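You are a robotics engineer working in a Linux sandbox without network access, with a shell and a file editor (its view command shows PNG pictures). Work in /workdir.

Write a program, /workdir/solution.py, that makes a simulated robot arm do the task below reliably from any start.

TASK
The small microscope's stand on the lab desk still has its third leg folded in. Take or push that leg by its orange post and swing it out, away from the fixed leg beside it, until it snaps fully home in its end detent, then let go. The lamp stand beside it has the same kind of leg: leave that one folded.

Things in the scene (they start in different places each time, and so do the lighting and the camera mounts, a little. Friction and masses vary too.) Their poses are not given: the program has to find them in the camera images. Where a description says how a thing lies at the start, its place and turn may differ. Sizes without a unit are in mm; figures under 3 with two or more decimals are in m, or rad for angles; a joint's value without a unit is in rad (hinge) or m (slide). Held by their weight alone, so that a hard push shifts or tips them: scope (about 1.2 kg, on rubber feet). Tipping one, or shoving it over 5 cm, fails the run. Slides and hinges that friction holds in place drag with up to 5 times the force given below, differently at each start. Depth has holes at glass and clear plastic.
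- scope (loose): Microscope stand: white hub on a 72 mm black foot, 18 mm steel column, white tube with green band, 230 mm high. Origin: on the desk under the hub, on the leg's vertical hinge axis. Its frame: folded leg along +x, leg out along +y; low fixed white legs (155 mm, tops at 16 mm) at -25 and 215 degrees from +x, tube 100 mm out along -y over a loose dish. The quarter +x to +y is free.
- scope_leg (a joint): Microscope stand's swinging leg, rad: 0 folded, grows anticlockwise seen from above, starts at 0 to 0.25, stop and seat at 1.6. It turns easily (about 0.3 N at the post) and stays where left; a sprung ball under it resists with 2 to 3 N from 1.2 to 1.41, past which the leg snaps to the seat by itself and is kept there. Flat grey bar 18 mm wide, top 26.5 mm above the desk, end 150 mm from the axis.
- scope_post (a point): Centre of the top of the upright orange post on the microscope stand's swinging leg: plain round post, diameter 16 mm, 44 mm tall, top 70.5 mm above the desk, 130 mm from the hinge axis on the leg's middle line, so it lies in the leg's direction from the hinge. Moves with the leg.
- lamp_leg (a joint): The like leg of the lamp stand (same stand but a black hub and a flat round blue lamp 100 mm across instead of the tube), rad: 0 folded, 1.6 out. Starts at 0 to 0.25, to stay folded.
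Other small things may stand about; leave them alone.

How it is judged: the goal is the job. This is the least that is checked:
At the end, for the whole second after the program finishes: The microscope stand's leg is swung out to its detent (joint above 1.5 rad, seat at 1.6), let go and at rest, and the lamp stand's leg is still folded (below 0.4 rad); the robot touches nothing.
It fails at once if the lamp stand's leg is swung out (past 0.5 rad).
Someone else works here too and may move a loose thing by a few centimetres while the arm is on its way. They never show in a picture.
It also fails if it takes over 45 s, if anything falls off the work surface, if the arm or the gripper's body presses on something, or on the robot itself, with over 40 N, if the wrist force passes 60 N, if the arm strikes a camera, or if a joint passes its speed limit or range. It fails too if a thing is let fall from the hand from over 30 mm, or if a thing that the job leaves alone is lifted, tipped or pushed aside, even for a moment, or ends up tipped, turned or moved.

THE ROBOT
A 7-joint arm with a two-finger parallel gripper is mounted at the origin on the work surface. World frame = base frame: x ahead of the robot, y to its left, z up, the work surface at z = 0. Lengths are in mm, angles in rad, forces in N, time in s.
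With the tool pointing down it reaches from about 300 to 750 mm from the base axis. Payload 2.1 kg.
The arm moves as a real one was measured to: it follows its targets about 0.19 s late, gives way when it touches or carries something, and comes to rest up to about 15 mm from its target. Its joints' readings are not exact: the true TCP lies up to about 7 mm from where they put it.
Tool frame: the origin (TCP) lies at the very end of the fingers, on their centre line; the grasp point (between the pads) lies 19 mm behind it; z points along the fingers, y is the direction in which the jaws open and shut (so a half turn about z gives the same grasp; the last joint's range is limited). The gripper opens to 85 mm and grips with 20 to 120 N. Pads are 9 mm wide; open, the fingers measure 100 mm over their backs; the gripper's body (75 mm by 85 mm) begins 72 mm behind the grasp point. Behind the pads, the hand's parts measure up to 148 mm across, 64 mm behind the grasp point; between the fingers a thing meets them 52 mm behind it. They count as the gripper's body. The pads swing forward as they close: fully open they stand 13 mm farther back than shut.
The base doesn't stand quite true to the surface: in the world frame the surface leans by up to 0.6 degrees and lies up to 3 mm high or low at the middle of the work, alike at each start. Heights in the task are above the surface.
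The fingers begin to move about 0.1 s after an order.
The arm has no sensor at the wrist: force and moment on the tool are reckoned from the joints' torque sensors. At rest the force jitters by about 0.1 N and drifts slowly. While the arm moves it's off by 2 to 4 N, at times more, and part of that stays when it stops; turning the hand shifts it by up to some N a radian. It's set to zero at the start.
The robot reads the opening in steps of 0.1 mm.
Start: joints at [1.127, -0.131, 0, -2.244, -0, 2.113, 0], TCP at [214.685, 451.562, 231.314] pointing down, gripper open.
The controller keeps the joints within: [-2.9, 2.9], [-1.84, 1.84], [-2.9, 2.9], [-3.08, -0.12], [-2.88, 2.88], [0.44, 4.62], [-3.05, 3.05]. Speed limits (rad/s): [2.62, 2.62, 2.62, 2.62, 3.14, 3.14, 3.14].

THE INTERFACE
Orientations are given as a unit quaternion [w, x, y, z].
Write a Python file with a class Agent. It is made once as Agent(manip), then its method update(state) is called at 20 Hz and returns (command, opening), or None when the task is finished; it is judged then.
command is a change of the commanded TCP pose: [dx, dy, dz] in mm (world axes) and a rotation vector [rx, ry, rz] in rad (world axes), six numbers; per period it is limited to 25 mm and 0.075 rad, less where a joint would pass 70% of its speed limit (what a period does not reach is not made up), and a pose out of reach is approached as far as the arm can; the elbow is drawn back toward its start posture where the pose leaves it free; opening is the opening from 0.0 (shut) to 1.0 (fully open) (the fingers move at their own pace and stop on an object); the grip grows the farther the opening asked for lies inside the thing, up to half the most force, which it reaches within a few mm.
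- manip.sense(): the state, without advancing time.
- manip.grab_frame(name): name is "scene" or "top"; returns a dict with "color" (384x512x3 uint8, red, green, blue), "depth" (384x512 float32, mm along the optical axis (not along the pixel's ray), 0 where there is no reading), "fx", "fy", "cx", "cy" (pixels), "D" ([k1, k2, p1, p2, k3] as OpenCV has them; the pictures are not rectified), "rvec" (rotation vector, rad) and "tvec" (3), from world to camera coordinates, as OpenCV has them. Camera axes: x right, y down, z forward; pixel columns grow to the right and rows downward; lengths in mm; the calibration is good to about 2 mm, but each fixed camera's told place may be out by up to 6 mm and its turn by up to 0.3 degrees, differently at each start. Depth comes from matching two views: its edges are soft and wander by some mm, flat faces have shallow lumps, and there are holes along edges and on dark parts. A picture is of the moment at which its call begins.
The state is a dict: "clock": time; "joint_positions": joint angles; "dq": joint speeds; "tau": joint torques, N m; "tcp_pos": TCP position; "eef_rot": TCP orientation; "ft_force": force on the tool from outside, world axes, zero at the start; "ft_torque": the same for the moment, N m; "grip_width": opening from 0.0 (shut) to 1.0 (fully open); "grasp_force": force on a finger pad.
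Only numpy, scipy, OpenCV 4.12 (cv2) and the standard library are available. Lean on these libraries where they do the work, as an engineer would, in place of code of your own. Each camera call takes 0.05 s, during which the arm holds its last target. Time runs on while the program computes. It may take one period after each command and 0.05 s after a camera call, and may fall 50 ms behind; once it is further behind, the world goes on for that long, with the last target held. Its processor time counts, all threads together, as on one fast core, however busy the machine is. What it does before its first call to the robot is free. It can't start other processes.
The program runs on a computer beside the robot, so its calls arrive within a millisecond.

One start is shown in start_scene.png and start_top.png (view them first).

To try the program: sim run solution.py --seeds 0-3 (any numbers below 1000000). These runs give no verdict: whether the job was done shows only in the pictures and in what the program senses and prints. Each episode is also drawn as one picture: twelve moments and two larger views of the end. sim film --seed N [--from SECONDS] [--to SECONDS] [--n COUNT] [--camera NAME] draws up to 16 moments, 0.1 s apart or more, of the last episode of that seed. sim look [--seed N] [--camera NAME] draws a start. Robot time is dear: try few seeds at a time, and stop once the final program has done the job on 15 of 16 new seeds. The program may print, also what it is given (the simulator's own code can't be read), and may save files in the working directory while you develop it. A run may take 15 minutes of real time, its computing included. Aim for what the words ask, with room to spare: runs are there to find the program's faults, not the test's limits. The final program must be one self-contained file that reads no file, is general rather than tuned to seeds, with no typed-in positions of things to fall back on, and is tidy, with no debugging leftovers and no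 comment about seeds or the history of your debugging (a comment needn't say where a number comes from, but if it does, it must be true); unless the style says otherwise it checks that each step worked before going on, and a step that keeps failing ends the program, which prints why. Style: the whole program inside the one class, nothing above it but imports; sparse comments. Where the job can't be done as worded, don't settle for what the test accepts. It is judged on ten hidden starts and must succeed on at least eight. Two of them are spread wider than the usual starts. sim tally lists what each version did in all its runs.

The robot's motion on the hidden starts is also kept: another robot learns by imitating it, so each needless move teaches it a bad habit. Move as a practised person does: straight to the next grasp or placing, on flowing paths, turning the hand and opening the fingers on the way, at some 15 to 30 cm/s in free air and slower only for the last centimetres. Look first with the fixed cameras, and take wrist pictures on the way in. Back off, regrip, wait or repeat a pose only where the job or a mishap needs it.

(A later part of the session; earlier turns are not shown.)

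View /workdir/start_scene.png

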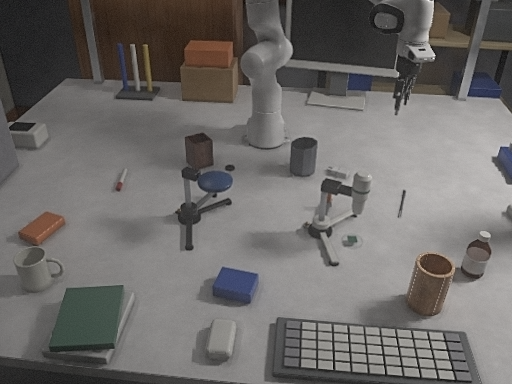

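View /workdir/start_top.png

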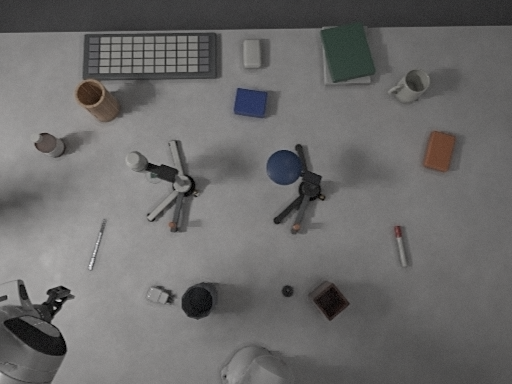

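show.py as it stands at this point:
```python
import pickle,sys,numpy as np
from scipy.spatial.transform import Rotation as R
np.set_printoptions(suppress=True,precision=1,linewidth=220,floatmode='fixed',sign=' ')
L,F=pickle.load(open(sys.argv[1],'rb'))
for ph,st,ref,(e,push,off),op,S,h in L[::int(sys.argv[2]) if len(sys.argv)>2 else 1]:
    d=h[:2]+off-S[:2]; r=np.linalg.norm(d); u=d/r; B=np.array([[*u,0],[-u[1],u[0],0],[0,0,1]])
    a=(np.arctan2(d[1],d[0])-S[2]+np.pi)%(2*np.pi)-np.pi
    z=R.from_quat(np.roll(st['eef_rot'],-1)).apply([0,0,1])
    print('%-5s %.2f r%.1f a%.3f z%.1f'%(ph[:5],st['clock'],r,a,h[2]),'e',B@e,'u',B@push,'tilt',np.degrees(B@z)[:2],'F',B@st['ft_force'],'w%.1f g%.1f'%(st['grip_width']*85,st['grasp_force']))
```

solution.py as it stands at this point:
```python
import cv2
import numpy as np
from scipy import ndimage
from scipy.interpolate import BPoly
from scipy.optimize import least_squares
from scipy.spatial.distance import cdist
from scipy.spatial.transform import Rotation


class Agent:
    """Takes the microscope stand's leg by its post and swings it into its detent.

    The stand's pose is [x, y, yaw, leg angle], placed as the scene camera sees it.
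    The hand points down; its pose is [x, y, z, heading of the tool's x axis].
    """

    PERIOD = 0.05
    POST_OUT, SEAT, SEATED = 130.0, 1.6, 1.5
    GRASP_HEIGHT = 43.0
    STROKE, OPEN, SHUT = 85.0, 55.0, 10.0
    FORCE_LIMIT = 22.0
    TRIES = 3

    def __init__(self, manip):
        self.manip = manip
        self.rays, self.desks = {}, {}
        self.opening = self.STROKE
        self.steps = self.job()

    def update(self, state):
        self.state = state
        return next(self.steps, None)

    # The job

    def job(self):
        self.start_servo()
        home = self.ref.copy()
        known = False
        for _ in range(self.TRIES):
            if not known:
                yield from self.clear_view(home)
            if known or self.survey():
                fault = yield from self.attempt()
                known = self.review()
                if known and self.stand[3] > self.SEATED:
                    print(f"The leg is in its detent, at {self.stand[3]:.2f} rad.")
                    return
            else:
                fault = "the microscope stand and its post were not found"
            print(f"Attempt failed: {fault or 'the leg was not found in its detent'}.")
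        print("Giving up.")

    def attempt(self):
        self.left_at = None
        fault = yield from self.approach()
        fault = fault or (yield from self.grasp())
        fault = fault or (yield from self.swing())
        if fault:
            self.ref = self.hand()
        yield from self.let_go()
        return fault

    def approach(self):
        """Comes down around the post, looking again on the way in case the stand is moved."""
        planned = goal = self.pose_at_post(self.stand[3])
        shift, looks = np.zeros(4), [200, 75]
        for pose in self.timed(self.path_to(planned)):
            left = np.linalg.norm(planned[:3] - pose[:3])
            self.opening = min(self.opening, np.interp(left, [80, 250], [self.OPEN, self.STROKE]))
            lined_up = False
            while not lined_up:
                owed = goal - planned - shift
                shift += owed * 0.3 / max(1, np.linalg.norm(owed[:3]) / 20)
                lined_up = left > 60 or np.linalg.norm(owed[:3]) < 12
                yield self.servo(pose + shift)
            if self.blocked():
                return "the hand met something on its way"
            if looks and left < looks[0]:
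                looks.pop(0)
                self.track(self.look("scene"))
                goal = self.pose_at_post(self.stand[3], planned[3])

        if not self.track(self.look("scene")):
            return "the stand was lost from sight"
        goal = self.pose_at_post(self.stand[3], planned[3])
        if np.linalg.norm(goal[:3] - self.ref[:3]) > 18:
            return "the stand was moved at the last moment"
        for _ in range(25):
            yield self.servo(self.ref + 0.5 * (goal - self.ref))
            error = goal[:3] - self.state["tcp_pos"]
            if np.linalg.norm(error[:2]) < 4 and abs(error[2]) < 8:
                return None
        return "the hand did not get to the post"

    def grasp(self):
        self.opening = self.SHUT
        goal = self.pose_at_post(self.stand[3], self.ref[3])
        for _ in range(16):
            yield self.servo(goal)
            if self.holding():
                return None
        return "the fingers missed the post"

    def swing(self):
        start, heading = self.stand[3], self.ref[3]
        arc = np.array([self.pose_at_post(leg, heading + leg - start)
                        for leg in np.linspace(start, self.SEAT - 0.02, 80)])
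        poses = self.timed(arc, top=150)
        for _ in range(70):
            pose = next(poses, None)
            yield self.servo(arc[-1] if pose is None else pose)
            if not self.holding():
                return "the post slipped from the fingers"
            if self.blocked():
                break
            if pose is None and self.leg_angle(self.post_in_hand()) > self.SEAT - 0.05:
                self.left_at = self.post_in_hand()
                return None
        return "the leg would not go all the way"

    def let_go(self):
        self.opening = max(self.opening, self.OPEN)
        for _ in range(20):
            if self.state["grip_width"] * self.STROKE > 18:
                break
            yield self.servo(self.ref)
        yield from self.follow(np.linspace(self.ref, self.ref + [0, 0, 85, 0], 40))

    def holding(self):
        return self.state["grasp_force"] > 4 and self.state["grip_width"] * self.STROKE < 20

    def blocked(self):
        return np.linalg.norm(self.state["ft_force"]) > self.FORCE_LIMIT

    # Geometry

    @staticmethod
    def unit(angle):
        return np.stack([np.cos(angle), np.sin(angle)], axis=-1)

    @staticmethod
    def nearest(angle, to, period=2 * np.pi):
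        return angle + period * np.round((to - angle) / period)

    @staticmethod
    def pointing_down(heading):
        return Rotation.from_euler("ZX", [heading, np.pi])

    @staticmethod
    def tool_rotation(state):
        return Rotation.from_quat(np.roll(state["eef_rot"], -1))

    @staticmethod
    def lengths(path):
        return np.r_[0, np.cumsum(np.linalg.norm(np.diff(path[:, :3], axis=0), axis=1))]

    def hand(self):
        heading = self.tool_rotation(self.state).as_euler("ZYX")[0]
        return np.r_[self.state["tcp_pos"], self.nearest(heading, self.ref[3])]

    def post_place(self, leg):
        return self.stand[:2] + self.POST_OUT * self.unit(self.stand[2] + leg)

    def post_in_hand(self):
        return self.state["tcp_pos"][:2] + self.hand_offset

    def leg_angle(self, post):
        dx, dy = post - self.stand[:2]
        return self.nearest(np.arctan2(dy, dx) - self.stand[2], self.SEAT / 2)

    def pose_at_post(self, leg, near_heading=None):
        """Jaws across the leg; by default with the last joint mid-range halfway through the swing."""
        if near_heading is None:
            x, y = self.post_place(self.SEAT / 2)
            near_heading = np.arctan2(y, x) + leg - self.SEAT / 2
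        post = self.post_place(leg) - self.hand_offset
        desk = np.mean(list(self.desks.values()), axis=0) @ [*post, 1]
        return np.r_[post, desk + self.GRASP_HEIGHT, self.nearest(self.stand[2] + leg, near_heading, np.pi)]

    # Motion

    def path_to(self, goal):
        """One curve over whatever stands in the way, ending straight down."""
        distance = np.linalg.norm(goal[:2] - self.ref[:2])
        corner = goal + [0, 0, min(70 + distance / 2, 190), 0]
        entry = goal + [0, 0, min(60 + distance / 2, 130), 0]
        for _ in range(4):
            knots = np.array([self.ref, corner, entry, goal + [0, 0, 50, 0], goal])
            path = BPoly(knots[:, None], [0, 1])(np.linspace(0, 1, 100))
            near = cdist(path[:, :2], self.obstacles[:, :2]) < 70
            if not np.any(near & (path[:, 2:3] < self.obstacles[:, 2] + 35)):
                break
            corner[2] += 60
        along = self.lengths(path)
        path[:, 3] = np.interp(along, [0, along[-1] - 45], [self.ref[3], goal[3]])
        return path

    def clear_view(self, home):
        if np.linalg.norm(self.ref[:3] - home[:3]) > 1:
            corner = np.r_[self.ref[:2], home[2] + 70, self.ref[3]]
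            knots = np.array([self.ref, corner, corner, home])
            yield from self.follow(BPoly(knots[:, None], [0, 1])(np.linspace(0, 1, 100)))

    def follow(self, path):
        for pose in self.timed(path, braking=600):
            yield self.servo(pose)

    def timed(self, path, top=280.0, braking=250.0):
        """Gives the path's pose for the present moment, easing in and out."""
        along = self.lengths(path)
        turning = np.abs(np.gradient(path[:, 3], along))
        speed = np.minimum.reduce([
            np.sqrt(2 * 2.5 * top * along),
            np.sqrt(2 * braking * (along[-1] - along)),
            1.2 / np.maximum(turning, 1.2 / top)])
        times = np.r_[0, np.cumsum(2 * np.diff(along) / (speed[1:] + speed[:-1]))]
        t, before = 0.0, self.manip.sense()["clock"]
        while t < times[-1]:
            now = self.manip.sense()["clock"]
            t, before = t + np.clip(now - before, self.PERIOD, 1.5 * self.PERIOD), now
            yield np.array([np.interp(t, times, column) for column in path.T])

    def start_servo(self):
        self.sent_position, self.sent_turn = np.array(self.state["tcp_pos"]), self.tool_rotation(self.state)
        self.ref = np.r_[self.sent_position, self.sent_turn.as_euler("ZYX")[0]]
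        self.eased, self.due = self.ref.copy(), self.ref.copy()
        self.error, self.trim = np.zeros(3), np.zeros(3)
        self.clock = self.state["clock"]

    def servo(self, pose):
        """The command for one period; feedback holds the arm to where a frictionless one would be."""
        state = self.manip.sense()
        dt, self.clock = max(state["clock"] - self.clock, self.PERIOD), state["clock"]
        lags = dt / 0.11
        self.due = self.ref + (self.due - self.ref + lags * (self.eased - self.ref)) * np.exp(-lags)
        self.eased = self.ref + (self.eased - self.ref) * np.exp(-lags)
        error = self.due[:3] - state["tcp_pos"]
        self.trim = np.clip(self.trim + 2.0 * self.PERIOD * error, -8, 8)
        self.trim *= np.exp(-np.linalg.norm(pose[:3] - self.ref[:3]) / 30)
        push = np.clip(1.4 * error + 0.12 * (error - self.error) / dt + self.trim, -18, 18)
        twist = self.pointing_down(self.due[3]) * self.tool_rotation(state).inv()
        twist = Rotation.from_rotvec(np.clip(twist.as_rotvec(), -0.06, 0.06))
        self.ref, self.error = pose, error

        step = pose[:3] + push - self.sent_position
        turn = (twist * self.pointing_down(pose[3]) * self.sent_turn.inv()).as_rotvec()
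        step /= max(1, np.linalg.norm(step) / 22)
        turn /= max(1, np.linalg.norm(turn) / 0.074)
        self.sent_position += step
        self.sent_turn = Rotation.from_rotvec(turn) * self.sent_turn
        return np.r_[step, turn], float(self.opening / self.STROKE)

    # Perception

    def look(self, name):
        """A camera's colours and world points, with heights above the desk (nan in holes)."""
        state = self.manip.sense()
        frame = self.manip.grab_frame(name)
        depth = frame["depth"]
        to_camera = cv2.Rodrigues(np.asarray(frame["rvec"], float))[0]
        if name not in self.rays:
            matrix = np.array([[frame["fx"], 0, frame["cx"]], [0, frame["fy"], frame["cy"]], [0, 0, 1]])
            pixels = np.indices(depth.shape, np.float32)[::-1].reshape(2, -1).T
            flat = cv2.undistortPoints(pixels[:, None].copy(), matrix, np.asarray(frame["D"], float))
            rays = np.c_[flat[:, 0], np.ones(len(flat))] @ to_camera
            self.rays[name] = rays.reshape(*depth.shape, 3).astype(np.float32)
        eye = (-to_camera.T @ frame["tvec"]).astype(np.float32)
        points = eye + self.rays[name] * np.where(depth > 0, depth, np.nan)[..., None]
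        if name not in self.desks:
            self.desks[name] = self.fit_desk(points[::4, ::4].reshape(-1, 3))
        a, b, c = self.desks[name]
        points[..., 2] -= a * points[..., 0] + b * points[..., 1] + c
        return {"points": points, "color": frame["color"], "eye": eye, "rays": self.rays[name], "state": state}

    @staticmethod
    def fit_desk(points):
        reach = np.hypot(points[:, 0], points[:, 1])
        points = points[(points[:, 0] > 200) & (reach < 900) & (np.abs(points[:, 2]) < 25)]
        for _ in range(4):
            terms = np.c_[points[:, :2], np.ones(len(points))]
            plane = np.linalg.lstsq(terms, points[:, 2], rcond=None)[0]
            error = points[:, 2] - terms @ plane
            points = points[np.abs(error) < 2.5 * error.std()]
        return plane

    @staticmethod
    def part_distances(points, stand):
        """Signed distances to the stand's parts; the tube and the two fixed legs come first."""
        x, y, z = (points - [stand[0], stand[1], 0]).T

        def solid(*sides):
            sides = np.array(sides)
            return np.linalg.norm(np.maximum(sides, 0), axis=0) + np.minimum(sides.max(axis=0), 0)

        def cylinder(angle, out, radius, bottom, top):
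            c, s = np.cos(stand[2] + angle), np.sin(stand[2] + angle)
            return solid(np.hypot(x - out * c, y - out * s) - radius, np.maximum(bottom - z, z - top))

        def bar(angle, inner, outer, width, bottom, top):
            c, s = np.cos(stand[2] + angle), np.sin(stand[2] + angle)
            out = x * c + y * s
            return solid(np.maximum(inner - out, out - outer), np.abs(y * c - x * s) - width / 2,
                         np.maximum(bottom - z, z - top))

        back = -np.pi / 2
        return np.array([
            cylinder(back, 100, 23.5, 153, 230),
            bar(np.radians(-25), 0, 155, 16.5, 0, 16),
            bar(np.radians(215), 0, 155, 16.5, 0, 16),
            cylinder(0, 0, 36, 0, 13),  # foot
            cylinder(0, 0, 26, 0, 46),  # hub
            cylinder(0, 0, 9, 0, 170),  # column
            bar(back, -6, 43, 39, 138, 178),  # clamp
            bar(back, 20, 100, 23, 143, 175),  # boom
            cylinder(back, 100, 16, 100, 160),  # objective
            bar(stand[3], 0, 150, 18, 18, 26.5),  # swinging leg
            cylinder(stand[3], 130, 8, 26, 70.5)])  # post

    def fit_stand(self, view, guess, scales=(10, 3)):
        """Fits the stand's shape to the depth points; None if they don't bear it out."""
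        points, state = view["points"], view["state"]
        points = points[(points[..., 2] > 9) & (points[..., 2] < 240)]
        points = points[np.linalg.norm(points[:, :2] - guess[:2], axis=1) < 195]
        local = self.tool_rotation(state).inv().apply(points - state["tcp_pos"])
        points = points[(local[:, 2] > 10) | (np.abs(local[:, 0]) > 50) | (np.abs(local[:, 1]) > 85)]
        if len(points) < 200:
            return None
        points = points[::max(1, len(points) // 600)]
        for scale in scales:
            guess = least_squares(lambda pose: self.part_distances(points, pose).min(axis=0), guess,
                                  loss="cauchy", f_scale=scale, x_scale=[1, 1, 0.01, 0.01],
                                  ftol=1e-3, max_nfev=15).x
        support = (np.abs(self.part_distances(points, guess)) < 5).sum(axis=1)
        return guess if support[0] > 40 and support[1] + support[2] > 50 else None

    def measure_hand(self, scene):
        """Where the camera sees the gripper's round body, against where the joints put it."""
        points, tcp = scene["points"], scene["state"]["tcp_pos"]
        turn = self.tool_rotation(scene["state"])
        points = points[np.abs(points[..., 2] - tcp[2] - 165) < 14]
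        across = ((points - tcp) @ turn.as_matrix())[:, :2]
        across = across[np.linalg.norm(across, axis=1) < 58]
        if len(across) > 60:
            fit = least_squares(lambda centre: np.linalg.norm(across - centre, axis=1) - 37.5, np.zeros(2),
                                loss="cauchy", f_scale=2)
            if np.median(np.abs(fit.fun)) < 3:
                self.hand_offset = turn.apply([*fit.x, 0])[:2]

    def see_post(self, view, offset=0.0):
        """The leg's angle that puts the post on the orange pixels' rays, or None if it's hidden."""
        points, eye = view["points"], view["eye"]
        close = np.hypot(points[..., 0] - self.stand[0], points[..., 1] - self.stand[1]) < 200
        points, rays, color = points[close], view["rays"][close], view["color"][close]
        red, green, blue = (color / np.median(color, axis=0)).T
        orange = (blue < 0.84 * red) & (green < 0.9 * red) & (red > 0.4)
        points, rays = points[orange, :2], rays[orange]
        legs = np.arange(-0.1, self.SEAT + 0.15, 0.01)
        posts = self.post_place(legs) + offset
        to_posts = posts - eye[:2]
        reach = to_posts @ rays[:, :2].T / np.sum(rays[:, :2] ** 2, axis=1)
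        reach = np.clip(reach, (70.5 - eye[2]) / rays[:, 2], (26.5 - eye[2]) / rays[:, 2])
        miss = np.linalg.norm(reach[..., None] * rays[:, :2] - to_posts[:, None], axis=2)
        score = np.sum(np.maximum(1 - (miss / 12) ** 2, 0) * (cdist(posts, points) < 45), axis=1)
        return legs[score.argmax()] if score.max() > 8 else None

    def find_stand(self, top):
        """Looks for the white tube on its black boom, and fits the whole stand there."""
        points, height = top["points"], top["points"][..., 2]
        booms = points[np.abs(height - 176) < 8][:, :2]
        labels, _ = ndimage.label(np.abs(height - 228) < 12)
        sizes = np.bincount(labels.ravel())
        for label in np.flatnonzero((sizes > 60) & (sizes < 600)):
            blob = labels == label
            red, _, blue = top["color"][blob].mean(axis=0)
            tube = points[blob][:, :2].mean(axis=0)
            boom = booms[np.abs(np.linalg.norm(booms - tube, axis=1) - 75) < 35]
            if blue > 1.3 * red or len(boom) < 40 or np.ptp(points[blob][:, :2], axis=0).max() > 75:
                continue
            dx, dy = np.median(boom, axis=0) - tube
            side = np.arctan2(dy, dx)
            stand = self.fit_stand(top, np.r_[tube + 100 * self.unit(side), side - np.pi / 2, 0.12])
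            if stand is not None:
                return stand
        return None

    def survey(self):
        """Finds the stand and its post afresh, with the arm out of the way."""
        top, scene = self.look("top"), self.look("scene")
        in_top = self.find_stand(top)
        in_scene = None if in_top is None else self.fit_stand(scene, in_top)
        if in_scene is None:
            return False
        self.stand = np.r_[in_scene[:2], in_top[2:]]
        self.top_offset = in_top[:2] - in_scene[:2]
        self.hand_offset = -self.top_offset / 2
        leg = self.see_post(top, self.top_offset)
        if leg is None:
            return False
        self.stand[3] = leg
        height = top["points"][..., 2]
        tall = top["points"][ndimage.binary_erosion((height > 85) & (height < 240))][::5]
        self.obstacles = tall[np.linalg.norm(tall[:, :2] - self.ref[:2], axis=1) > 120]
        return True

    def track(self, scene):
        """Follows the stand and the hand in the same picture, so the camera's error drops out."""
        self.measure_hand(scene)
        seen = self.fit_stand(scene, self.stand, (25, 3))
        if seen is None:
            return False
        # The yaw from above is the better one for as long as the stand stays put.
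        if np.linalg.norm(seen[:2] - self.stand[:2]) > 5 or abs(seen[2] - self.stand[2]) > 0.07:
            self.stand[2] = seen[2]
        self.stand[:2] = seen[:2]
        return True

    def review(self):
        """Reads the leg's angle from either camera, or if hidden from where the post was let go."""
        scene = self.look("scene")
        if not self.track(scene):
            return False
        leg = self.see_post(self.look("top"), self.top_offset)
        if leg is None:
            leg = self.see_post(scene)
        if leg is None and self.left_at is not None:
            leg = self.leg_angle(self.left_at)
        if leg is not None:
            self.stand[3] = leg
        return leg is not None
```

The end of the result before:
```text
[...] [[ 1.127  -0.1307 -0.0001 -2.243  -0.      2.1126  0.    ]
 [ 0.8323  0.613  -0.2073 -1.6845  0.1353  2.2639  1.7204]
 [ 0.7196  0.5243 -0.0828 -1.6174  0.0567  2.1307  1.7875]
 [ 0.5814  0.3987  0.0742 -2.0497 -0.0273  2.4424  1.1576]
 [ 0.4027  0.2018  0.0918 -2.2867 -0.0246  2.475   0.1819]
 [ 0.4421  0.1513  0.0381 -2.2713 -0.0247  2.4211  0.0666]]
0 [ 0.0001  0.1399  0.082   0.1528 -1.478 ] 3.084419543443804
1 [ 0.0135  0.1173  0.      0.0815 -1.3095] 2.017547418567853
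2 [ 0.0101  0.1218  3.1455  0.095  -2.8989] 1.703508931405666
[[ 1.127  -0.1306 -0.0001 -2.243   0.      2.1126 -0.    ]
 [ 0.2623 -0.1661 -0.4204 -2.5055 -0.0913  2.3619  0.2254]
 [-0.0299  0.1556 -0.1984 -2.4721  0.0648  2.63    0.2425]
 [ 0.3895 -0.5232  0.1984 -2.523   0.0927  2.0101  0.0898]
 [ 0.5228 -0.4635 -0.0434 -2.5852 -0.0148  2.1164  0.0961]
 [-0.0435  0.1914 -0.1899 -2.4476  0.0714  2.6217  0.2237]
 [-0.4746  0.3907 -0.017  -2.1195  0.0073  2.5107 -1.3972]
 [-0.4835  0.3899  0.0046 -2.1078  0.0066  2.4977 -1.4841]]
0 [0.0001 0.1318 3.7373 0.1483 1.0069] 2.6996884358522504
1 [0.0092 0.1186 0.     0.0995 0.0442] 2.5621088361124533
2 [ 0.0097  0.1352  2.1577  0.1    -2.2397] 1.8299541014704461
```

```bash
cd /workdir; cat solution.py wrap.txt > dev.py; python - <<'E'
s=open('dev.py').read()
s=s.replace("push = np.clip(1.4","push = 0*np.clip(1.4").replace("-0.06, 0.06","0,0").replace("GRASP_HEIGHT = 43.0","GRASP_HEIGHT = 100.").replace("TRIES = 3","TRIES = 1")
s=s.replace('return "the hand did not get to the post"','return None').replace("range(25)","range(12)").replace('return self.state["grasp_force"] > 4 and','return True or').replace("range(70)","range(50)")
open('dev.py','w').write(s)
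E
sim run dev.py --seeds 2-4 | grep -v fit
cat > id2.py <<'E'
import pickle,numpy as np,sys
from scipy import signal
from scipy.spatial.transform import Rotation as R
from scipy.optimize import least_squares
np.set_printoptions(suppress=True,precision=3,linewidth=200)
DH=[(0,333,0),(0,0,-1),(0,316,1),(82.5,0,1),(-82.5,384,-1),(0,0,1),(88,0,1)]
def jac(q,p):
    T=np.eye(4); J=[]
    for (a,d,al),t in zip(DH,q):
        A=np.eye(4); A[:3,:3]=R.from_euler('XZ',[al*np.pi/2,t]).as_matrix(); A[:3,3]=[a,0,0]+A[:3,2]*d; T=T@A
        J.append(np.r_[np.cross(T[:3,2],p-T[:3,3]),T[:3,2]*300])
    return np.array(J).T
for fn in sys.argv[1:]:
    L,F=pickle.load(open(fn,'rb')); L=L[:-1]
    t=np.array([l[1]['clock'] for l in L]); u=np.array([l[2] for l in L]); x=np.array([l[6] for l in L]); q=np.array([l[1]['joint_positions'] for l in L]); dq=np.array([l[1]['dq'] for l in L])
    tt=np.arange(0,t[-1]+.01,.005); ts=np.r_[t[1:]-.05,t[-1]]
    uu=np.vstack([x[:1],u])[np.searchsorted(ts,tt-.1)]
    due=np.array([np.interp(t,tt,signal.lsim(([1],[.01,.12,1]),c-c[0],tt)[1]+c[0]) for c in uu.T]).T
    e=np.c_[due[:,:3]-x[:,:3],[300*(R.from_euler('ZX',[d[3],np.pi])*R.from_quat(np.roll(l[1]['eef_rot'],-1)).inv()).as_rotvec() for d,l in zip(due,L)]]
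    J=np.array([jac(a,b[:3]) for a,b in zip(q,x)])
    s=np.zeros_like(q)
    for i in range(1,len(q)): s[i]=np.clip(s[i-1]+(q[i]-q[i-1])/.003,-1,1)
    A=np.concatenate([J*s[:,None],J*dq[:,None],J],2).reshape(-1,21); A2=np.vstack([A,np.eye(21)*300])
    c=np.linalg.lstsq(A2,np.r_[e.ravel(),np.zeros(21)],rcond=None)[0]; r=e-(A@c).reshape(-1,6)
    print(fn,'\n',c.reshape(3,7)*1e3,np.sqrt((e**2).mean(0)),r.std(0))
    for i in range(0,len(t),5): print(L[i][0][:5],'%.2f'%t[i],e[i].round(1),r[i,:3].round(1),s[i].round(0))
E
python id2.py data/r_26216.pkl data/r_04162.pkl data/r_05143.pkl
```

```text
seed 2: ran (7.25 s, 0.05 s of it while the program computed)
  peaks (forces smoothed over 0.04 s; joint_speed as a share of its limit): {'wrist_N': 1.27, 'joint_speed': 0.45}
  printed:
      post top 0.17999999999999985 None
      hand [-6.642  3.811]
      hand [-5.141  4.294]
      hand [-7.202  7.163]
      hand [-7.682  4.273]
      post top 0.17999999999999985 1.551
    Attempt failed: the leg was not found in its detent.
    Giving up.
    data/r_26216.pkl
seed 3: ran (8.2 s)
  peaks (forces smoothed over 0.04 s; joint_speed as a share of its limit): {'wrist_N': 1.24, 'joint_speed': 0.47}
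  printed:
      post top 0.1599999999999999 None
      hand [-5.353  2.375]
      hand [-2.891  1.295]
      hand [-3.242 -0.821]
      hand [-1.206  0.316]
      post top 0.1599999999999999 1.554
    Attempt failed: the leg was not found in its detent.
    Giving up.
    data/r_04162.pkl
seed 4: ran (7.85 s)
  peaks (forces smoothed over 0.04 s; joint_speed as a share of its limit): {'wrist_N': 1.49, 'joint_speed': 0.45}
  printed:
      post top 0.22999999999999984 None
      hand [-8.285 -4.109]
      hand [-8.087 -1.475]
      hand [-6.088 -0.4  ]
      hand [-6.3    2.381]
      post top None None
      post scn 0.19999999999999982 None
    Attempt failed: the leg would not go all the way.
    Giving up.
    data/r_05143.pkl
seed 2 drawn, picture: /workdir/pics/film_19_2.png
seed 3 drawn, picture: /workdir/pics/film_19_3.png
seed 4 drawn, picture: /workdir/pics/film_19_4.png
3 run
data/r_26216.pkl 
 [[  2.428   1.526  -3.152   2.736  -1.64   11.725  18.207]
 [ -3.925  34.687  -7.43   20.573  16.82   22.772  -5.24 ]
 [-24.963 -19.559  28.189 -14.069  -2.478   3.112   2.302]] [4.695 3.798 4.355 3.136 5.403 6.298] [2.683 3.257 1.702 2.527 2.02  3.645]
appro 0.00 [ 0.   0.   0.  -0.1  0.  -0. ] [ 1.9  2.5 -3.5] [0. 0. 0. 0. 0. 0. 0.]
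appro 0.40 [-1.  -1.2  0.6 -0.2 -0.2 -0.5] [ 2.1  0.7 -3. ] [-0. -0. -1.  0.  0. -0.  1.]
appro 0.65 [-6.5 -7.2  4.7  0.1 -1.3  3. ] [-0.7 -0.6  1.3] [-1. -1. -1. -1.  0. -1.  1.]
appro 0.90 [-10.1  -9.4   5.1  -0.9  -4.   -2.4] [-3.4 -3.2  0.6] [-1. -1. -1. -1.  0. -1.  1.]
appro 1.15 [-9.1 -8.4  3.1 -3.2 -4.9 -4.4] [-2.1 -3.2 -0.2] [-1. -1. -1. -1. -1. -1.  1.]
appro 1.45 [-7.8 -5.4  3.1 -3.6 -4.6 -3.1] [-0.7 -1.3  1.8] [-1. -1. -1. -1. -1. -1.  1.]
appro 1.70 [-3.3 -0.8  1.4 -2.4 -7.  -1.9] [-1.9 -1.9 -0.4] [-1. -1. -1. -1. -1.  1.  1.]
appro 2.00 [ 1.3 -0.1 -2.1 -3.5 -4.1 -4.5] [ 2.8 -0.3  1.6] [-1.  1. -1. -1. -1.  1.  1.]
appro 2.25 [  2.    1.1  -1.1   0.3  -4.1 -10.8] [2.4 3.2 1.4] [-1.  1.  1. -1. -1.  1.  1.]
appro 2.50 [  1.3   2.6  -1.    2.9  -3.8 -10.8] [ 1.8  4.3 -0.5] [-1.  1.  1. -1. -1.  1.  1.]
grasp 2.80 [ 0.2  3.8 -1.1  4.6 -3.9 -5.7] [ 0.4  5.1 -3.2] [-1.  1.  1. -1. -1.  1.  1.]
swing 3.05 [-0.2  3.5 -0.5  4.8 -3.8 -3.5] [ 0.   4.6 -3.2] [-1.  1.  1. -1. -1.  1.  1.]
swing 3.30 [-1.8  0.5  4.7  5.6 -6.1 -4.3] [-1.   1.7  1.1] [-1. -0.  1. -1. -1.  1. -1.]
swing 3.55 [-4.4 -2.4  8.5  4.3 -9.9  0.6] [-2.5 -4.1  3. ] [-1. -1. -1. -1. -1.  1. -1.]
swing 3.80 [-6.3 -0.8  6.5  3.3 -9.9  6.7] [-5.2 -2.6  1.3] [-1. -1. -1. -1. -1.  1. -1.]
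swing 4.05 [-5.6  0.2  4.5  2.1 -8.2  7. ] [-5.6 -1.9  0.1] [-1. -1. -1. -1. -1.  1. -1.]
swing 4.30 [-3.2 -0.9  3.3  0.2 -6.9 10.6] [-3.5 -3.3 -0.3] [-1. -1. -1. -1. -1.  1. -1.]
swing 4.55 [ 3.1 -4.   4.  -1.9 -6.2 12.6] [ 2.7 -6.3  0.5] [-1. -1. -1. -1. -1.  1. -1.]
swing 4.80 [ 4.6 -3.8  3.4 -2.1 -5.3  9.5] [ 3.7 -5.3 -0.4] [-1. -1. -0. -1. -1.  1. -1.]
let_g 5.05 [ 3.6 -1.6  2.5 -0.3 -4.4  4.5] [ 2.8 -1.5 -1. ] [-1. -1.  1. -1. -1.  1. -1.]
let_g 5.30 [ 2.8 -0.2  2.2  1.8 -3.5  2.8] [ 1.8  0.1 -1.5] [-1. -1.  1. -1. -1.  1. -1.]
let_g 5.55 [-1.6  1.   8.6  4.6 -2.9  1.9] [1.3 3.1 1.3] [-1. -1.  1.  1. -1. -1. -1.]
let_g 5.80 [-7.1  2.   9.7  6.1 -1.   1.7] [-3.9  4.9  1.3] [-1. -1.  1.  1.  0. -1. -1.]
data/r_04162.pkl 
 [[  3.181   1.932  -1.085   3.454   9.997   8.009  14.056]
 [-22.555  49.553   6.061  32.243  19.386  40.711  -1.081]
 [-12.063  -5.893  11.751  -2.003   2.42   -2.346  -1.198]] [6.291 3.974 3.247 4.095 3.687 3.851] [3.435 1.719 2.017 1.924 3.145 3.15 ]
appro 0.00 [ 0.   0.   0.  -0.1  0.  -0. ] [ 0.6  0.9 -1.7] [0. 0. 0. 0. 0. 0. 0.]
appro 0.35 [-1.2 -2.4  0.9  0.1 -0.3 -0.6] [-0.1 -0.9 -0.1] [-0. -0. -1. -0. -0.  0.  0.]
appro 0.60 [-6.2 -8.3  5.6  1.4 -2.3 -1.6] [-3.3 -4.4  2.1] [-1. -1. -1. -1. -0. -0.  1.]
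appro 0.85 [-10.8 -11.5   5.4   0.7  -6.1  -1.8] [-5.8 -3.9 -0. ] [-1. -1. -1. -1. -1. -1.  1.]
appro 1.10 [-11.9  -9.4   2.5  -0.5  -6.6  -2.9] [-6.2 -3.  -1.9] [-1. -1. -1. -1. -1. -1.  1.]
appro 1.35 [-11.2  -5.3   1.8  -1.5  -6.   -2.1] [-5.8 -0.8 -1.1] [-1. -1. -1. -1. -1. -1.  1.]
appro 1.60 [-10.4  -3.2   1.5  -2.4  -4.4   1.4] [-5.8 -0.4 -0.2] [-1. -1. -1. -1. -1. -1.  1.]
appro 1.85 [-8.8 -2.4  1.3 -3.3 -2.2  5.4] [-5.1 -0.8  1.1] [-1. -1. -1. -1. -1. -1. -1.]
appro 2.10 [ 1.9 -1.2  2.5 -4.9 -3.3  5.4] [ 2.8 -0.4  1.4] [-1. -0. -1. -0. -1. -1. -1.]
appro 2.40 [ 7.  -4.8 -0.6 -8.3  1.3  5.1] [-0.  -2.8 -1.1] [-1.  1. -1.  1. -1.  1. -1.]
appro 2.65 [ 7.9 -2.4 -1.5 -2.7  4.   3.1] [0.9 0.7 2.1] [-1.  1. -1.  1. -1.  1. -1.]
appro 2.95 [ 8.5 -3.6 -1.2  1.8 -0.1 -1.8] [ 3.8 -3.5  3.6] [-1.  1. -1.  1.  1.  1. -1.]
appro 3.20 [ 2.3  0.6 -3.   3.2 -2.7 -4.2] [ 2.4 -0.4  3.4] [-1.  1.  1. -1.  1.  1. -1.]
appro 3.45 [ 1.2  1.2 -2.3  4.2 -4.8  0.1] [ 1.6 -0.1  1.2] [-1.  1.  1. -1.  1.  1. -1.]
appro 3.75 [ 1.   2.2 -1.6  4.6 -5.8  1.4] [ 1.2  1.  -1.5] [-1.  1.  1. -1.  1.  1. -1.]
swing 4.00 [-0.1  2.7 -1.   4.6 -5.7  0.3] [ 0.1  1.4 -1.1] [-1.  1.  1. -1.  1.  1. -1.]
swing 4.25 [ 0.1  3.  -1.   4.7 -5.6 -2.4] [ 0.1  1.7 -1.2] [-1.  1.  1. -1.  1.  1. -1.]
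swing 4.50 [ 4.   2.  -1.   3.4 -4.5 -5.7] [ 2.3  0.1 -1.4] [-1.  1.  1. -1.  1.  1. -1.]
swing 4.75 [ 6.3 -0.1 -3.   2.8 -0.7  1.2] [ 0.4  0.7 -4.3] [-1.  1.  1.  1.  1.  1. -1.]
swing 5.00 [ 5.4  0.6 -4.2  5.2  3.6  4.1] [ 0.9  0.3 -3.6] [-1.  1.  1.  1.  1.  0. -1.]
swing 5.25 [ 6.  -0.7 -4.1  6.4  3.3  4. ] [ 3.4 -3.  -2.1] [-1.  1.  1.  1.  1. -1. -1.]
swing 5.50 [ 6.4 -1.5 -2.6  7.   1.9  7.4] [ 4.8 -3.5 -1.2] [-1.  1.  1.  1.  1. -1. -1.]
swing 5.75 [ 4.9 -1.4  0.4  6.2  1.1  8.4] [ 4.9 -3.   0.3] [-1.  1.  1.  1.  1. -1. -1.]
let_g 6.00 [ 2.5 -0.9  1.9  5.   1.   5.5] [ 3.3 -2.3  0.2] [-1.  1.  1.  1.  1. -1. -1.]
let_g 6.25 [ 1.1 -1.1  2.1  3.8  1.3  3.5] [ 2.1 -2.4  0.1] [-1.  1.  1.  1.  1. -1. -1.]
let_g 6.50 [-2.8 -0.5  8.1  1.2  0.2  3.5] [-2.9 -1.6 -1.9] [-1. -1.  1.  1.  1. -1. -1.]
let_g 6.75 [-7.5 -1.1  8.4 -1.8  3.   3.5] [-7.2 -2.6 -3.9] [-1. -1.  1.  1.  1. -1. -1.]
data/r_05143.pkl 
 [[  0.177   2.858   0.277   1.763  20.266   7.863   5.784]
 [-18.187  22.054 -12.366  30.073   5.968  42.558   8.719]
 [  3.531  -6.24   -1.927  -3.129  -0.952  -0.987   7.161]] [4.137 4.674 3.655 4.625 3.16  7.135] [3.168 2.587 2.366 2.13  2.261 3.551]
appro 0.00 [ 0.   0.   0.  -0.1  0.  -0. ] [ 1.   0.6 -1.6] [0. 0. 0. 0. 0. 0. 0.]
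appro 0.35 [-0.   0.5  0.6 -0.2 -0.2 -1.1] [ 1.4  0.9 -1. ] [-0. -0. -1. -0. -0. -0.  1.]
appro 0.60 [-1.2  2.3  2.5 -2.7  0.1  2.1] [ 1.7  0.1 -0.7] [-1.  0. -1.  1.  0. -0.  1.]
appro 0.85 [-1.5  4.8  0.9 -6.1  1.2 -2.3] [ 2.7  2.6 -1.4] [-1.  1. -1.  1.  0. -1.  1.]
appro 1.15 [-0.1  7.2  0.1 -5.5  4.  -6.3] [ 2.   3.5 -1.5] [-1.  1. -1.  1. -0. -1.  1.]
appro 1.40 [ 2.8 13.4  0.1  1.2  4.  -5.5] [4.7 4.5 0.8] [-1.  1. -1.  1.  1.  0.  1.]
appro 1.70 [  5.1  10.3   2.8   6.3   0.2 -10.9] [4.  4.  4.3] [-1.  1. -1.  1.  1.  1.  1.]
appro 1.95 [ -0.5   5.2   1.    7.8   0.2 -14.2] [0.4 0.8 3.2] [-1.  1. -1. -1.  1.  1.  1.]
appro 2.20 [-2.3  6.1 -0.1  8.4 -0.  -8.9] [-0.7  2.   0.7] [-1.  1.  1. -1.  1.  1.  1.]
appro 2.50 [-2.2  5.6 -0.8  7.8 -0.5 -6.1] [-0.2  2.  -1.4] [-1.  1.  1. -1.  1.  1.  1.]
appro 2.75 [-2.7  4.   0.   6.7 -1.1 -5.9] [-0.6  0.4 -0.5] [-1.  1.  1. -1.  1.  1.  1.]
swing 3.00 [-2.5  3.3  0.5  5.7 -1.9 -5.4] [-0.4 -0.3 -0.1] [-1.  1.  1. -1.  1.  1.  1.]
swing 3.25 [-2.2  2.   1.3  4.7 -2.6 -2.8] [ 0.1 -1.6  1. ] [-1.  1.  1. -1.  1.  1.  1.]
swing 3.50 [-4.3 -2.1  7.   3.5 -4.6 -2.7] [-1.  -6.6  4.1] [-1. -1.  1. -1.  1.  1. -1.]
swing 3.75 [-8.5 -2.5  8.4  1.8 -6.5  3.9] [-6.  -5.   5.2] [-1. -1.  1. -1. -0.  1. -1.]
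swing 4.00 [-8.5 -1.1  5.9  0.5 -6.5  8.1] [-8.5 -1.9  2.4] [-1. -1.  1. -1. -1.  1. -1.]
swing 4.25 [-5.5 -0.5  4.5 -0.7 -5.9  8.8] [-6.8 -1.8  0.8] [-1. -1.  1. -1. -1.  1. -1.]
swing 4.50 [ 2.5  1.8  3.6 -1.9 -5.1 13. ] [-0.4  1.2 -1.1] [-1. -1.  1. -0. -1.  1. -1.]
swing 4.75 [ 5.8  0.6 -0.2 -3.4 -2.4 13.2] [ 1.7  0.9 -5.1] [-1. -1.  1.  1. -1.  1. -1.]
swing 5.00 [ 6.1 -1.1 -0.  -3.5 -2.2  9.1] [ 3.1  0.1 -2.5] [-1.  1.  1.  1. -1.  1. -1.]
swing 5.25 [ 5.7 -1.4  0.4 -3.4 -2.3  6.4] [ 3.  -0.2 -1.5] [-1.  1.  1.  1. -1.  1. -1.]
let_g 5.50 [ 5.6 -1.2  0.4 -3.4 -2.2  6.5] [ 2.9 -0.  -1.6] [-1.  1.  1.  1. -1.  1. -1.]
let_g 5.75 [ 2.7 -1.4  0.1 -3.5 -2.3  2.2] [-0.  -0.1 -1.7] [-1.  1.  1.  1. -1.  1. -1.]
let_g 6.00 [-0.6 -1.9  3.5 -3.8 -1.8 -1.6] [-3.9 -1.   0.6] [-1.  1.  1.  1. -1.  1. -1.]
let_g 6.25 [-3.6 -4.6 10.4 -4.8 -1.7 -1.4] [-1.5 -1.4  2.2] [-1. -1.  1.  1. -1. -1. -1.]
```

```bash
cd /workdir; python - <<'E'
s=open('solution.py').read()
def sub(a,b,new):
    global s
    i=s.index(a); j=s.index(b,i); s=s[:i]+new+s[j:]
sub('        self.eased, self.due','        step = pose[:3] + push','''        self.trim = np.zeros(3)
        self.history = np.r_[self.state["clock"], self.ref][None]

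    def servo(self, pose):
        """The command for one period, with gentle feedback against the arm's friction."""
        state = self.manip.sense()
        times, *columns = self.history.T
        due, ahead = np.transpose([np.interp(state["clock"] - self.LAG + np.array([0, 0.1]), times, column)
                                   for column in columns])
        error, travel = due[:3] - state["tcp_pos"], (ahead - due)[:3]
        off_path = error - travel * (error @ travel) / (travel @ travel + 4)
        self.trim = np.clip(self.trim * np.exp(-(travel @ travel) / 2500) + 0.1 * off_path, -12, 12)
        push = np.clip(0.45 * error, -8, 8) + self.trim
        twist = self.pointing_down(due[3]) * self.tool_rotation(state).inv()
        twist = Rotation.from_rotvec(np.clip(0.45 * twist.as_rotvec(), -0.04, 0.04))
        self.ref = pose
        self.history = np.vstack([self.history[-10:], np.r_[state["clock"], pose]])

''')
s=s.replace("PERIOD = 0.05","PERIOD, LAG = 0.05, 0.25").replace("GRASP_HEIGHT = 43.0","GRASP_HEIGHT = 47.0")
s=s.replace("STROKE, OPEN, SHUT = 85.0, 55.0, 10.0","STROKE, OPEN, LOOSE, SHUT = 85.0, 55.0, 13.0, 11.0")
s=s.replace("desk = np.mean(list(self.desks.values()), axis=0) @ [*post, 1]","desk = np.mean([np.zeros(3), *self.desks.values()], axis=0) @ [*post, 1]")
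sub('    def swing','    def let_go','''    def swing(self):
        """Leads the post round in a loose grip, which can't lift or wrench the stand."""
        self.opening = self.LOOSE
        for _ in range(3):
            start = self.leg_angle(self.ref[:2] + self.hand_offset)
            legs = np.linspace(min(start, self.SEAT - 0.02), self.SEAT, 80)
            arc = np.array([self.pose_at_post(leg, self.ref[3] + leg - start) for leg in legs])
            for pose in chain(self.timed(arc, top=150), [arc[-1]] * 3):
                yield self.servo(pose)
                if self.blocked():
                    return "the leg is blocked"
            self.track(self.look("scene"))
            if self.leg_angle(self.post_in_hand()) > self.SEATED:
                self.left_at = self.post_in_hand()
                return None
        return "the stand turns along with the leg"

''')
s=s.replace("import cv2\n","from itertools import chain\n\nimport cv2\n",1)
s=s.replace("                self.hand_offset = turn.apply([*fit.x, 0])[:2]","                self.hand_sightings.append(turn.apply([*fit.x, 0])[:2])\n                self.hand_offset = np.mean(self.hand_sightings[-3:], axis=0)")
s=s.replace("        self.rays, self.desks = {}, {}\n","        self.rays, self.desks, self.hand_sightings = {}, {}, []\n")
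open('solution.py','w').write(s)
E
cat > summ.py <<'E'
import pickle,sys,numpy as np
from solution import Agent
np.set_printoptions(suppress=True,precision=2,linewidth=220)
for fn in sys.argv[1:]:
    L,F=pickle.load(open(fn,'rb'))
    class M:
        def sense(s): return s.f[1]
        def grab_frame(s,n): return s.f[2]
    m=M(); a=Agent(m); T=[f for f in F if f[0]=='top']; S=[f for f in F if f[0]=='scene']
    m.f=T[0]; t0=a.find_stand(a.look('top')); m.f=S[0]; s0=a.fit_stand(a.look('scene'),t0)
    m.f=S[-1]; s1=a.fit_stand(a.look('scene'),L[-1][5]); m.f=T[-1]; t1=a.fit_stand(a.look('top'),L[-1][5])
    W=[l for l in L if l[0]=='swing']
    if not W: print(fn,'no swing'); continue
    r=np.array([np.linalg.norm(l[6][:2]+l[3][2]-l[5][:2]) for l in W]); 
    print(fn,'hub',t0[:2].round(),round(np.degrees(t0[2])%360),'d_scn',(s1-s0)[:3],'d_top',None if t1 is None else ((t1-t0)[:3],t1[3].round(2)),'r %.1f %.1f..%.1f'%(r[0],r.min(),r.max()),'z %.0f'%W[0][6][2],'w%.1f'%(W[0][1]['grip_width']*85),'g',np.array([l[1]['grasp_force'] for l in W[::3]]).round(1),'T',L[-1][1]['clock'].__round__(1))
E
cat solution.py wrap.txt > dev.py; sim run dev.py --seeds 0-3 | grep -v "fit [a-]\|hand \[" | tee o.txt; python summ.py $(grep -o 'data/r.*pkl' o.txt); python show.py data/r_15221.pkl 2 | tail -42
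```

```text
seed 0: stopped at 0.10 s: the program stopped with an error, or used up its computing time (0.1 s)
  peaks (forces smoothed over 0.04 s; joint_speed as a share of its limit): {'wrist_N': 0.03, 'joint_speed': 0.0}
  printed:
    Traceback (most recent call last):
      File "/workdir/dev.py", line 448, in update
        s.L.append((s.phase,st,s.ref.copy(),(s.error.copy(),s.sent_position-s.ref[:3],getattr(s,'hand_offset',np.zeros(2))),s.opening,getattr(s,'stand',np.zeros(4)).copy(),s.hand()))
                                             ^^^^^^^
    AttributeError: 'Agent' object has no attribute 'error'
      post top 0.019999999999999934 None
seed 1: stopped at 0.10 s: the program stopped with an error, or used up its computing time (0.1 s)
  peaks (forces smoothed over 0.04 s; joint_speed as a share of its limit): {'wrist_N': 0.03, 'joint_speed': 0.0}
  printed:
    Traceback (most recent call last):
      File "/workdir/dev.py", line 448, in update
        s.L.append((s.phase,st,s.ref.copy(),(s.error.copy(),s.sent_position-s.ref[:3],getattr(s,'hand_offset',np.zeros(2))),s.opening,getattr(s,'stand',np.zeros(4)).copy(),s.hand()))
                                             ^^^^^^^
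    AttributeError: 'Agent' object has no attribute 'error'
      post top 0.18999999999999986 None
seed 2: stopped at 0.10 s: the program stopped with an error, or used up its computing time (0.1 s)
  peaks (forces smoothed over 0.04 s; joint_speed as a share of its limit): {'wrist_N': 0.03, 'joint_speed': 0.0}
  printed:
    Traceback (most recent call last):
      File "/workdir/dev.py", line 448, in update
        s.L.append((s.phase,st,s.ref.copy(),(s.error.copy(),s.sent_position-s.ref[:3],getattr(s,'hand_offset',np.zeros(2))),s.opening,getattr(s,'stand',np.zeros(4)).copy(),s.hand()))
                                             ^^^^^^^
    AttributeError: 'Agent' object has no attribute 'error'
      post top 0.17999999999999985 None
seed 3: stopped at 0.10 s: the program stopped with an error, or used up its computing time (0.1 s)
  peaks (forces smoothed over 0.04 s; joint_speed as a share of its limit): {'wrist_N': 0.03, 'joint_speed': 0.0}
  printed:
    Traceback (most recent call last):
      File "/workdir/dev.py", line 448, in update
        s.L.append((s.phase,st,s.ref.copy(),(s.error.copy(),s.sent_position-s.ref[:3],getattr(s,'hand_offset',np.zeros(2))),s.opening,getattr(s,'stand',np.zeros(4)).copy(),s.hand()))
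                                             ^^^^^^^
    AttributeError: 'Agent' object has no attribute 'error'
      post top 0.1599999999999999 None
4 run
let_g 9.00 r131.3 a1.569 z49.9 e [-1.5 -1.5 -2.9] u [-4.2 -1.2 -7.8] tilt [ 0.8 -0.1] F [  7.1   2.2  12.7] w11.2 g58.4
let_g 9.10 r130.8 a1.571 z49.9 e [-0.9 -0.3 -2.8] u [-2.1  2.3 -8.6] tilt [ 0.7 -0.1] F [ 0.6  1.1 -0.8] w17.2 g0.0
let_g 9.20 r127.7 a1.566 z47.4 e [ 2.3  1.2 -0.2] u [ 4.4  4.2 -0.3] tilt [ 0.1 -0.3] F [-0.7  2.0  1.2] w32.0 g0.0
let_g 9.30 r128.8 a1.573 z43.2 e [ 1.1  0.6  5.2] u [-2.5  0.2 11.7] tilt [ 0.2 -0.3] F [-1.6  1.7 -0.3] w46.9 g0.0
let_g 9.40 r129.4 a1.585 z43.4 e [ 0.6 -0.8  9.6] u [ 1.6 -1.9 17.6] tilt [ 0.2 -0.3] F [-1.3  1.6 -2.4] w54.9 g0.0
let_g 9.50 r126.8 a1.586 z51.8 e [ 3.1 -0.8 10.4] u [ 8.1 -1.0 15.3] tilt [ 0.0 -0.1] F [-1.9  1.6 -4.4] w55.1 g0.0
let_g 9.60 r125.1 a1.587 z69.7 e [ 4.9 -0.9  6.7] u [ 8.8 -1.7  5.4] tilt [-0.0  0.2] F [-1.0  2.7 -2.4] w55.1 g0.0
let_g 9.70 r126.0 a1.594 z92.2 e [ 4.0 -1.8  0.2] u [ 4.9 -3.9 -6.2] tilt [-0.1  0.6] F [-1.3  2.2 -2.1] w55.1 g0.0
let_g 9.80 r127.0 a1.593 z111.2 e [ 3.0 -1.6 -4.2] u [ 5.0 -2.2 -9.1] tilt [-0.5  0.6] F [-1.9  2.1  0.7] w55.1 g0.0
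appro 9.90 r132.0 a1.520 z120.6 e [ 0.8 -1.1  2.8] u [ 1.2 -2.3 10.0] tilt [-0.7  0.5] F [-0.5  1.8  1.0] w55.1 g0.0
appro 10.15 r134.7 a1.548 z122.3 e [-1.1 -3.6  6.6] u [-1.0 -8.0 10.3] tilt [ 0.0  0.5] F [-2.4  1.0 -0.9] w55.1 g0.0
appro 10.25 r130.4 a1.556 z127.6 e [ 2.7 -2.4 -4.6] u [ 6.4 -3.5 -7.7] tilt [-0.0  0.5] F [-0.7  2.8 -0.9] w55.1 g0.0
appro 10.40 r129.5 a1.502 z127.4 e [ 0.6  0.7 -9.8] u [ -2.2   3.9 -18.0] tilt [-0.1  0.4] F [-2.2  1.0  1.5] w55.1 g0.0
appro 10.50 r130.9 a1.484 z114.5 e [-1.2  1.4 -8.3] u [-2.8  1.3 -8.2] tilt [-0.1  0.2] F [-0.2  0.6  2.5] w55.1 g0.0
appro 10.60 r130.7 a1.501 z91.7 e [-1.1 -2.1  1.9] u [-1.3 -8.1 14.6] tilt [ 0.1  0.0] F [-1.1  2.3  0.3] w55.1 g0.0
appro 10.70 r132.0 a1.515 z72.1 e [-2.4 -4.8  9.3] u [-6.0 -9.6 18.0] tilt [ 0.7 -0.1] F [-2.1  2.3 -0.8] w55.1 g0.0
appro 10.80 r133.5 a1.487 z65.6 e [-3.8 -1.5  5.1] u [-6.8  2.5 -0.0] tilt [ 1.1 -0.1] F [-1.2  2.8 -1.2] w55.1 g0.0
appro 10.90 r130.7 a1.439 z66.7 e [-0.9  4.4 -4.6] u [  2.3  12.3 -16.9] tilt [ 0.4 -0.2] F [-0.9  1.1 -0.6] w55.1 g0.0
appro 11.00 r127.0 a1.444 z62.2 e [ 2.9  3.6 -6.4] u [ 6.9  1.1 -7.6] tilt [-0.4 -0.3] F [-2.0 -0.1  0.6] w55.1 g0.0
appro 11.15 r136.8 a1.519 z41.6 e [-4.5 -6.8  8.8] u [-15.5 -13.3  18.0] tilt [ 0.6 -0.1] F [-0.8  2.9 -2.2] w55.1 g0.0
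appro 11.25 r139.0 a1.505 z37.1 e [-7.1 -4.9 11.6] u [-12.7  -4.0  18.0] tilt [ 1.0 -0.1] F [ 1.3  3.3 -3.3] w55.1 g0.0
appro 11.35 r127.4 a1.441 z45.7 e [ 3.8  3.7  2.2] u [18.5 13.2 -6.4] tilt [-0.1 -0.2] F [-0.4 -0.4 -1.1] w55.1 g0.0
appro 11.45 r119.4 a1.413 z53.2 e [11.1  7.3 -5.7] u [ 19.5  10.1 -11.1] tilt [-1.0 -0.4] F [-2.8  0.3  0.2] w55.1 g0.0
grasp 11.55 r129.6 a1.477 z46.9 e [ 0.8 -1.0  0.4] u [-11.9 -10.6  11.8] tilt [-0.0 -0.0] F [-2.0  1.0 -0.4] w55.1 g0.0
grasp 11.65 r140.1 a1.513 z39.2 e [-10.1  -5.7   8.0] u [-22.5 -10.7  18.0] tilt [ 1.1  0.2] F [ 0.7  2.7 -2.2] w55.1 g0.0
grasp 11.75 r130.2 a1.480 z45.4 e [-0.2 -1.3  1.7] u [11.8  2.4 -2.0] tilt [ 0.2  0.1] F [ 0.5  2.5 -2.4] w41.6 g0.0
grasp 11.85 r117.6 a1.438 z55.1 e [12.4  4.1 -8.0] u [ 22.1  11.0 -16.4] tilt [-1.1 -0.2] F [-3.4  3.0  0.1] w26.7 g0.7
swing 11.95 r120.7 a1.471 z51.8 e [ 9.3 -0.1 -4.7] u [ 9.8 -7.9  2.7] tilt [-1.0 -0.1] F [-9.5  0.7  5.8] w11.9 g6.7
swing 12.05 r123.8 a1.502 z48.8 e [ 6.2 -4.0 -1.6] u [ 8.3 -9.1  1.8] tilt [-1.0  0.0] F [-2.8  2.3  5.2] w10.4 g16.7
swing 12.15 r122.2 a1.471 z51.3 e [ 7.8  1.5 -4.2] u [18.1  8.8 -9.7] tilt [-1.3 -0.1] F [-7.9  4.0  3.8] w10.4 g14.9
swing 12.25 r123.0 a1.460 z51.8 e [ 6.8  5.8 -4.7] u [11.5 10.9 -4.6] tilt [-1.2 -0.1] F [-7.7 -0.9  4.7] w10.2 g12.5
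swing 12.35 r123.8 a1.519 z50.5 e [ 6.1  1.7 -3.4] u [13.0 -4.4 -3.8] tilt [-1.0  0.0] F [-1.9 -1.1  9.8] w10.2 g9.7
let_g 12.45 r124.1 a1.598 z49.8 e [ 5.6 -5.9 -2.7] u [ 12.3 -15.9  -4.9] tilt [-0.9  0.2] F [-4.7  1.6  5.6] w10.1 g4.4
let_g 12.55 r124.0 a1.600 z50.0 e [ 5.8 -4.5 -2.9] u [16.1 -3.2 -6.2] tilt [-0.9  0.2] F [-7.6  4.5  5.6] w10.1 g5.2
let_g 12.65 r126.4 a1.557 z48.6 e [ 3.5  2.1 -1.5] u [ 8.2  9.1 -1.6] tilt [-0.7  0.1] F [-3.8  1.8  0.8] w23.4 g0.4
let_g 12.75 r133.6 a1.553 z44.0 e [-3.6  3.1  3.6] u [-8.0  2.8 10.3] tilt [ 0.0  0.1] F [-1.3 -0.6  0.3] w38.3 g0.0
let_g 12.85 r134.6 a1.590 z43.2 e [-4.6 -1.5  7.0] u [-1.6 -9.3 12.5] tilt [ 0.2  0.2] F [ 0.1  1.2 -1.0] w53.3 g0.0
let_g 12.95 r128.0 a1.612 z49.7 e [ 1.9 -4.3  7.2] u [13.3 -8.2 10.6] tilt [-0.1  0.3] F [-0.6  3.6 -2.1] w55.1 g0.0
let_g 13.05 r124.2 a1.588 z61.9 e [ 5.8 -1.1  7.1] u [ 11.7   2.7  11.3] tilt [-0.2  0.3] F [-3.0  2.1 -2.0] w55.1 g0.0
let_g 13.15 r127.3 a1.569 z78.8 e [ 2.7  1.5  5.7] u [ 0.8  3.4  7.0] tilt [ 0.1  0.4] F [-2.5  0.3 -3.1] w55.1 g0.0
let_g 13.25 r129.3 a1.589 z99.9 e [ 0.7 -1.2  0.3] u [ 1.2 -6.2 -5.5] tilt [ 0.0  0.6] F [ 0.7  0.9 -2.9] w55.1 g0.0
let_g 13.35 r126.9 a1.610 z118.5 e [ 3.0 -3.9 -5.4] u [  9.4  -8.4 -12.6] tilt [-0.5  0.7] F [-1.1  2.1  0.9] w55.1 g0.0
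```

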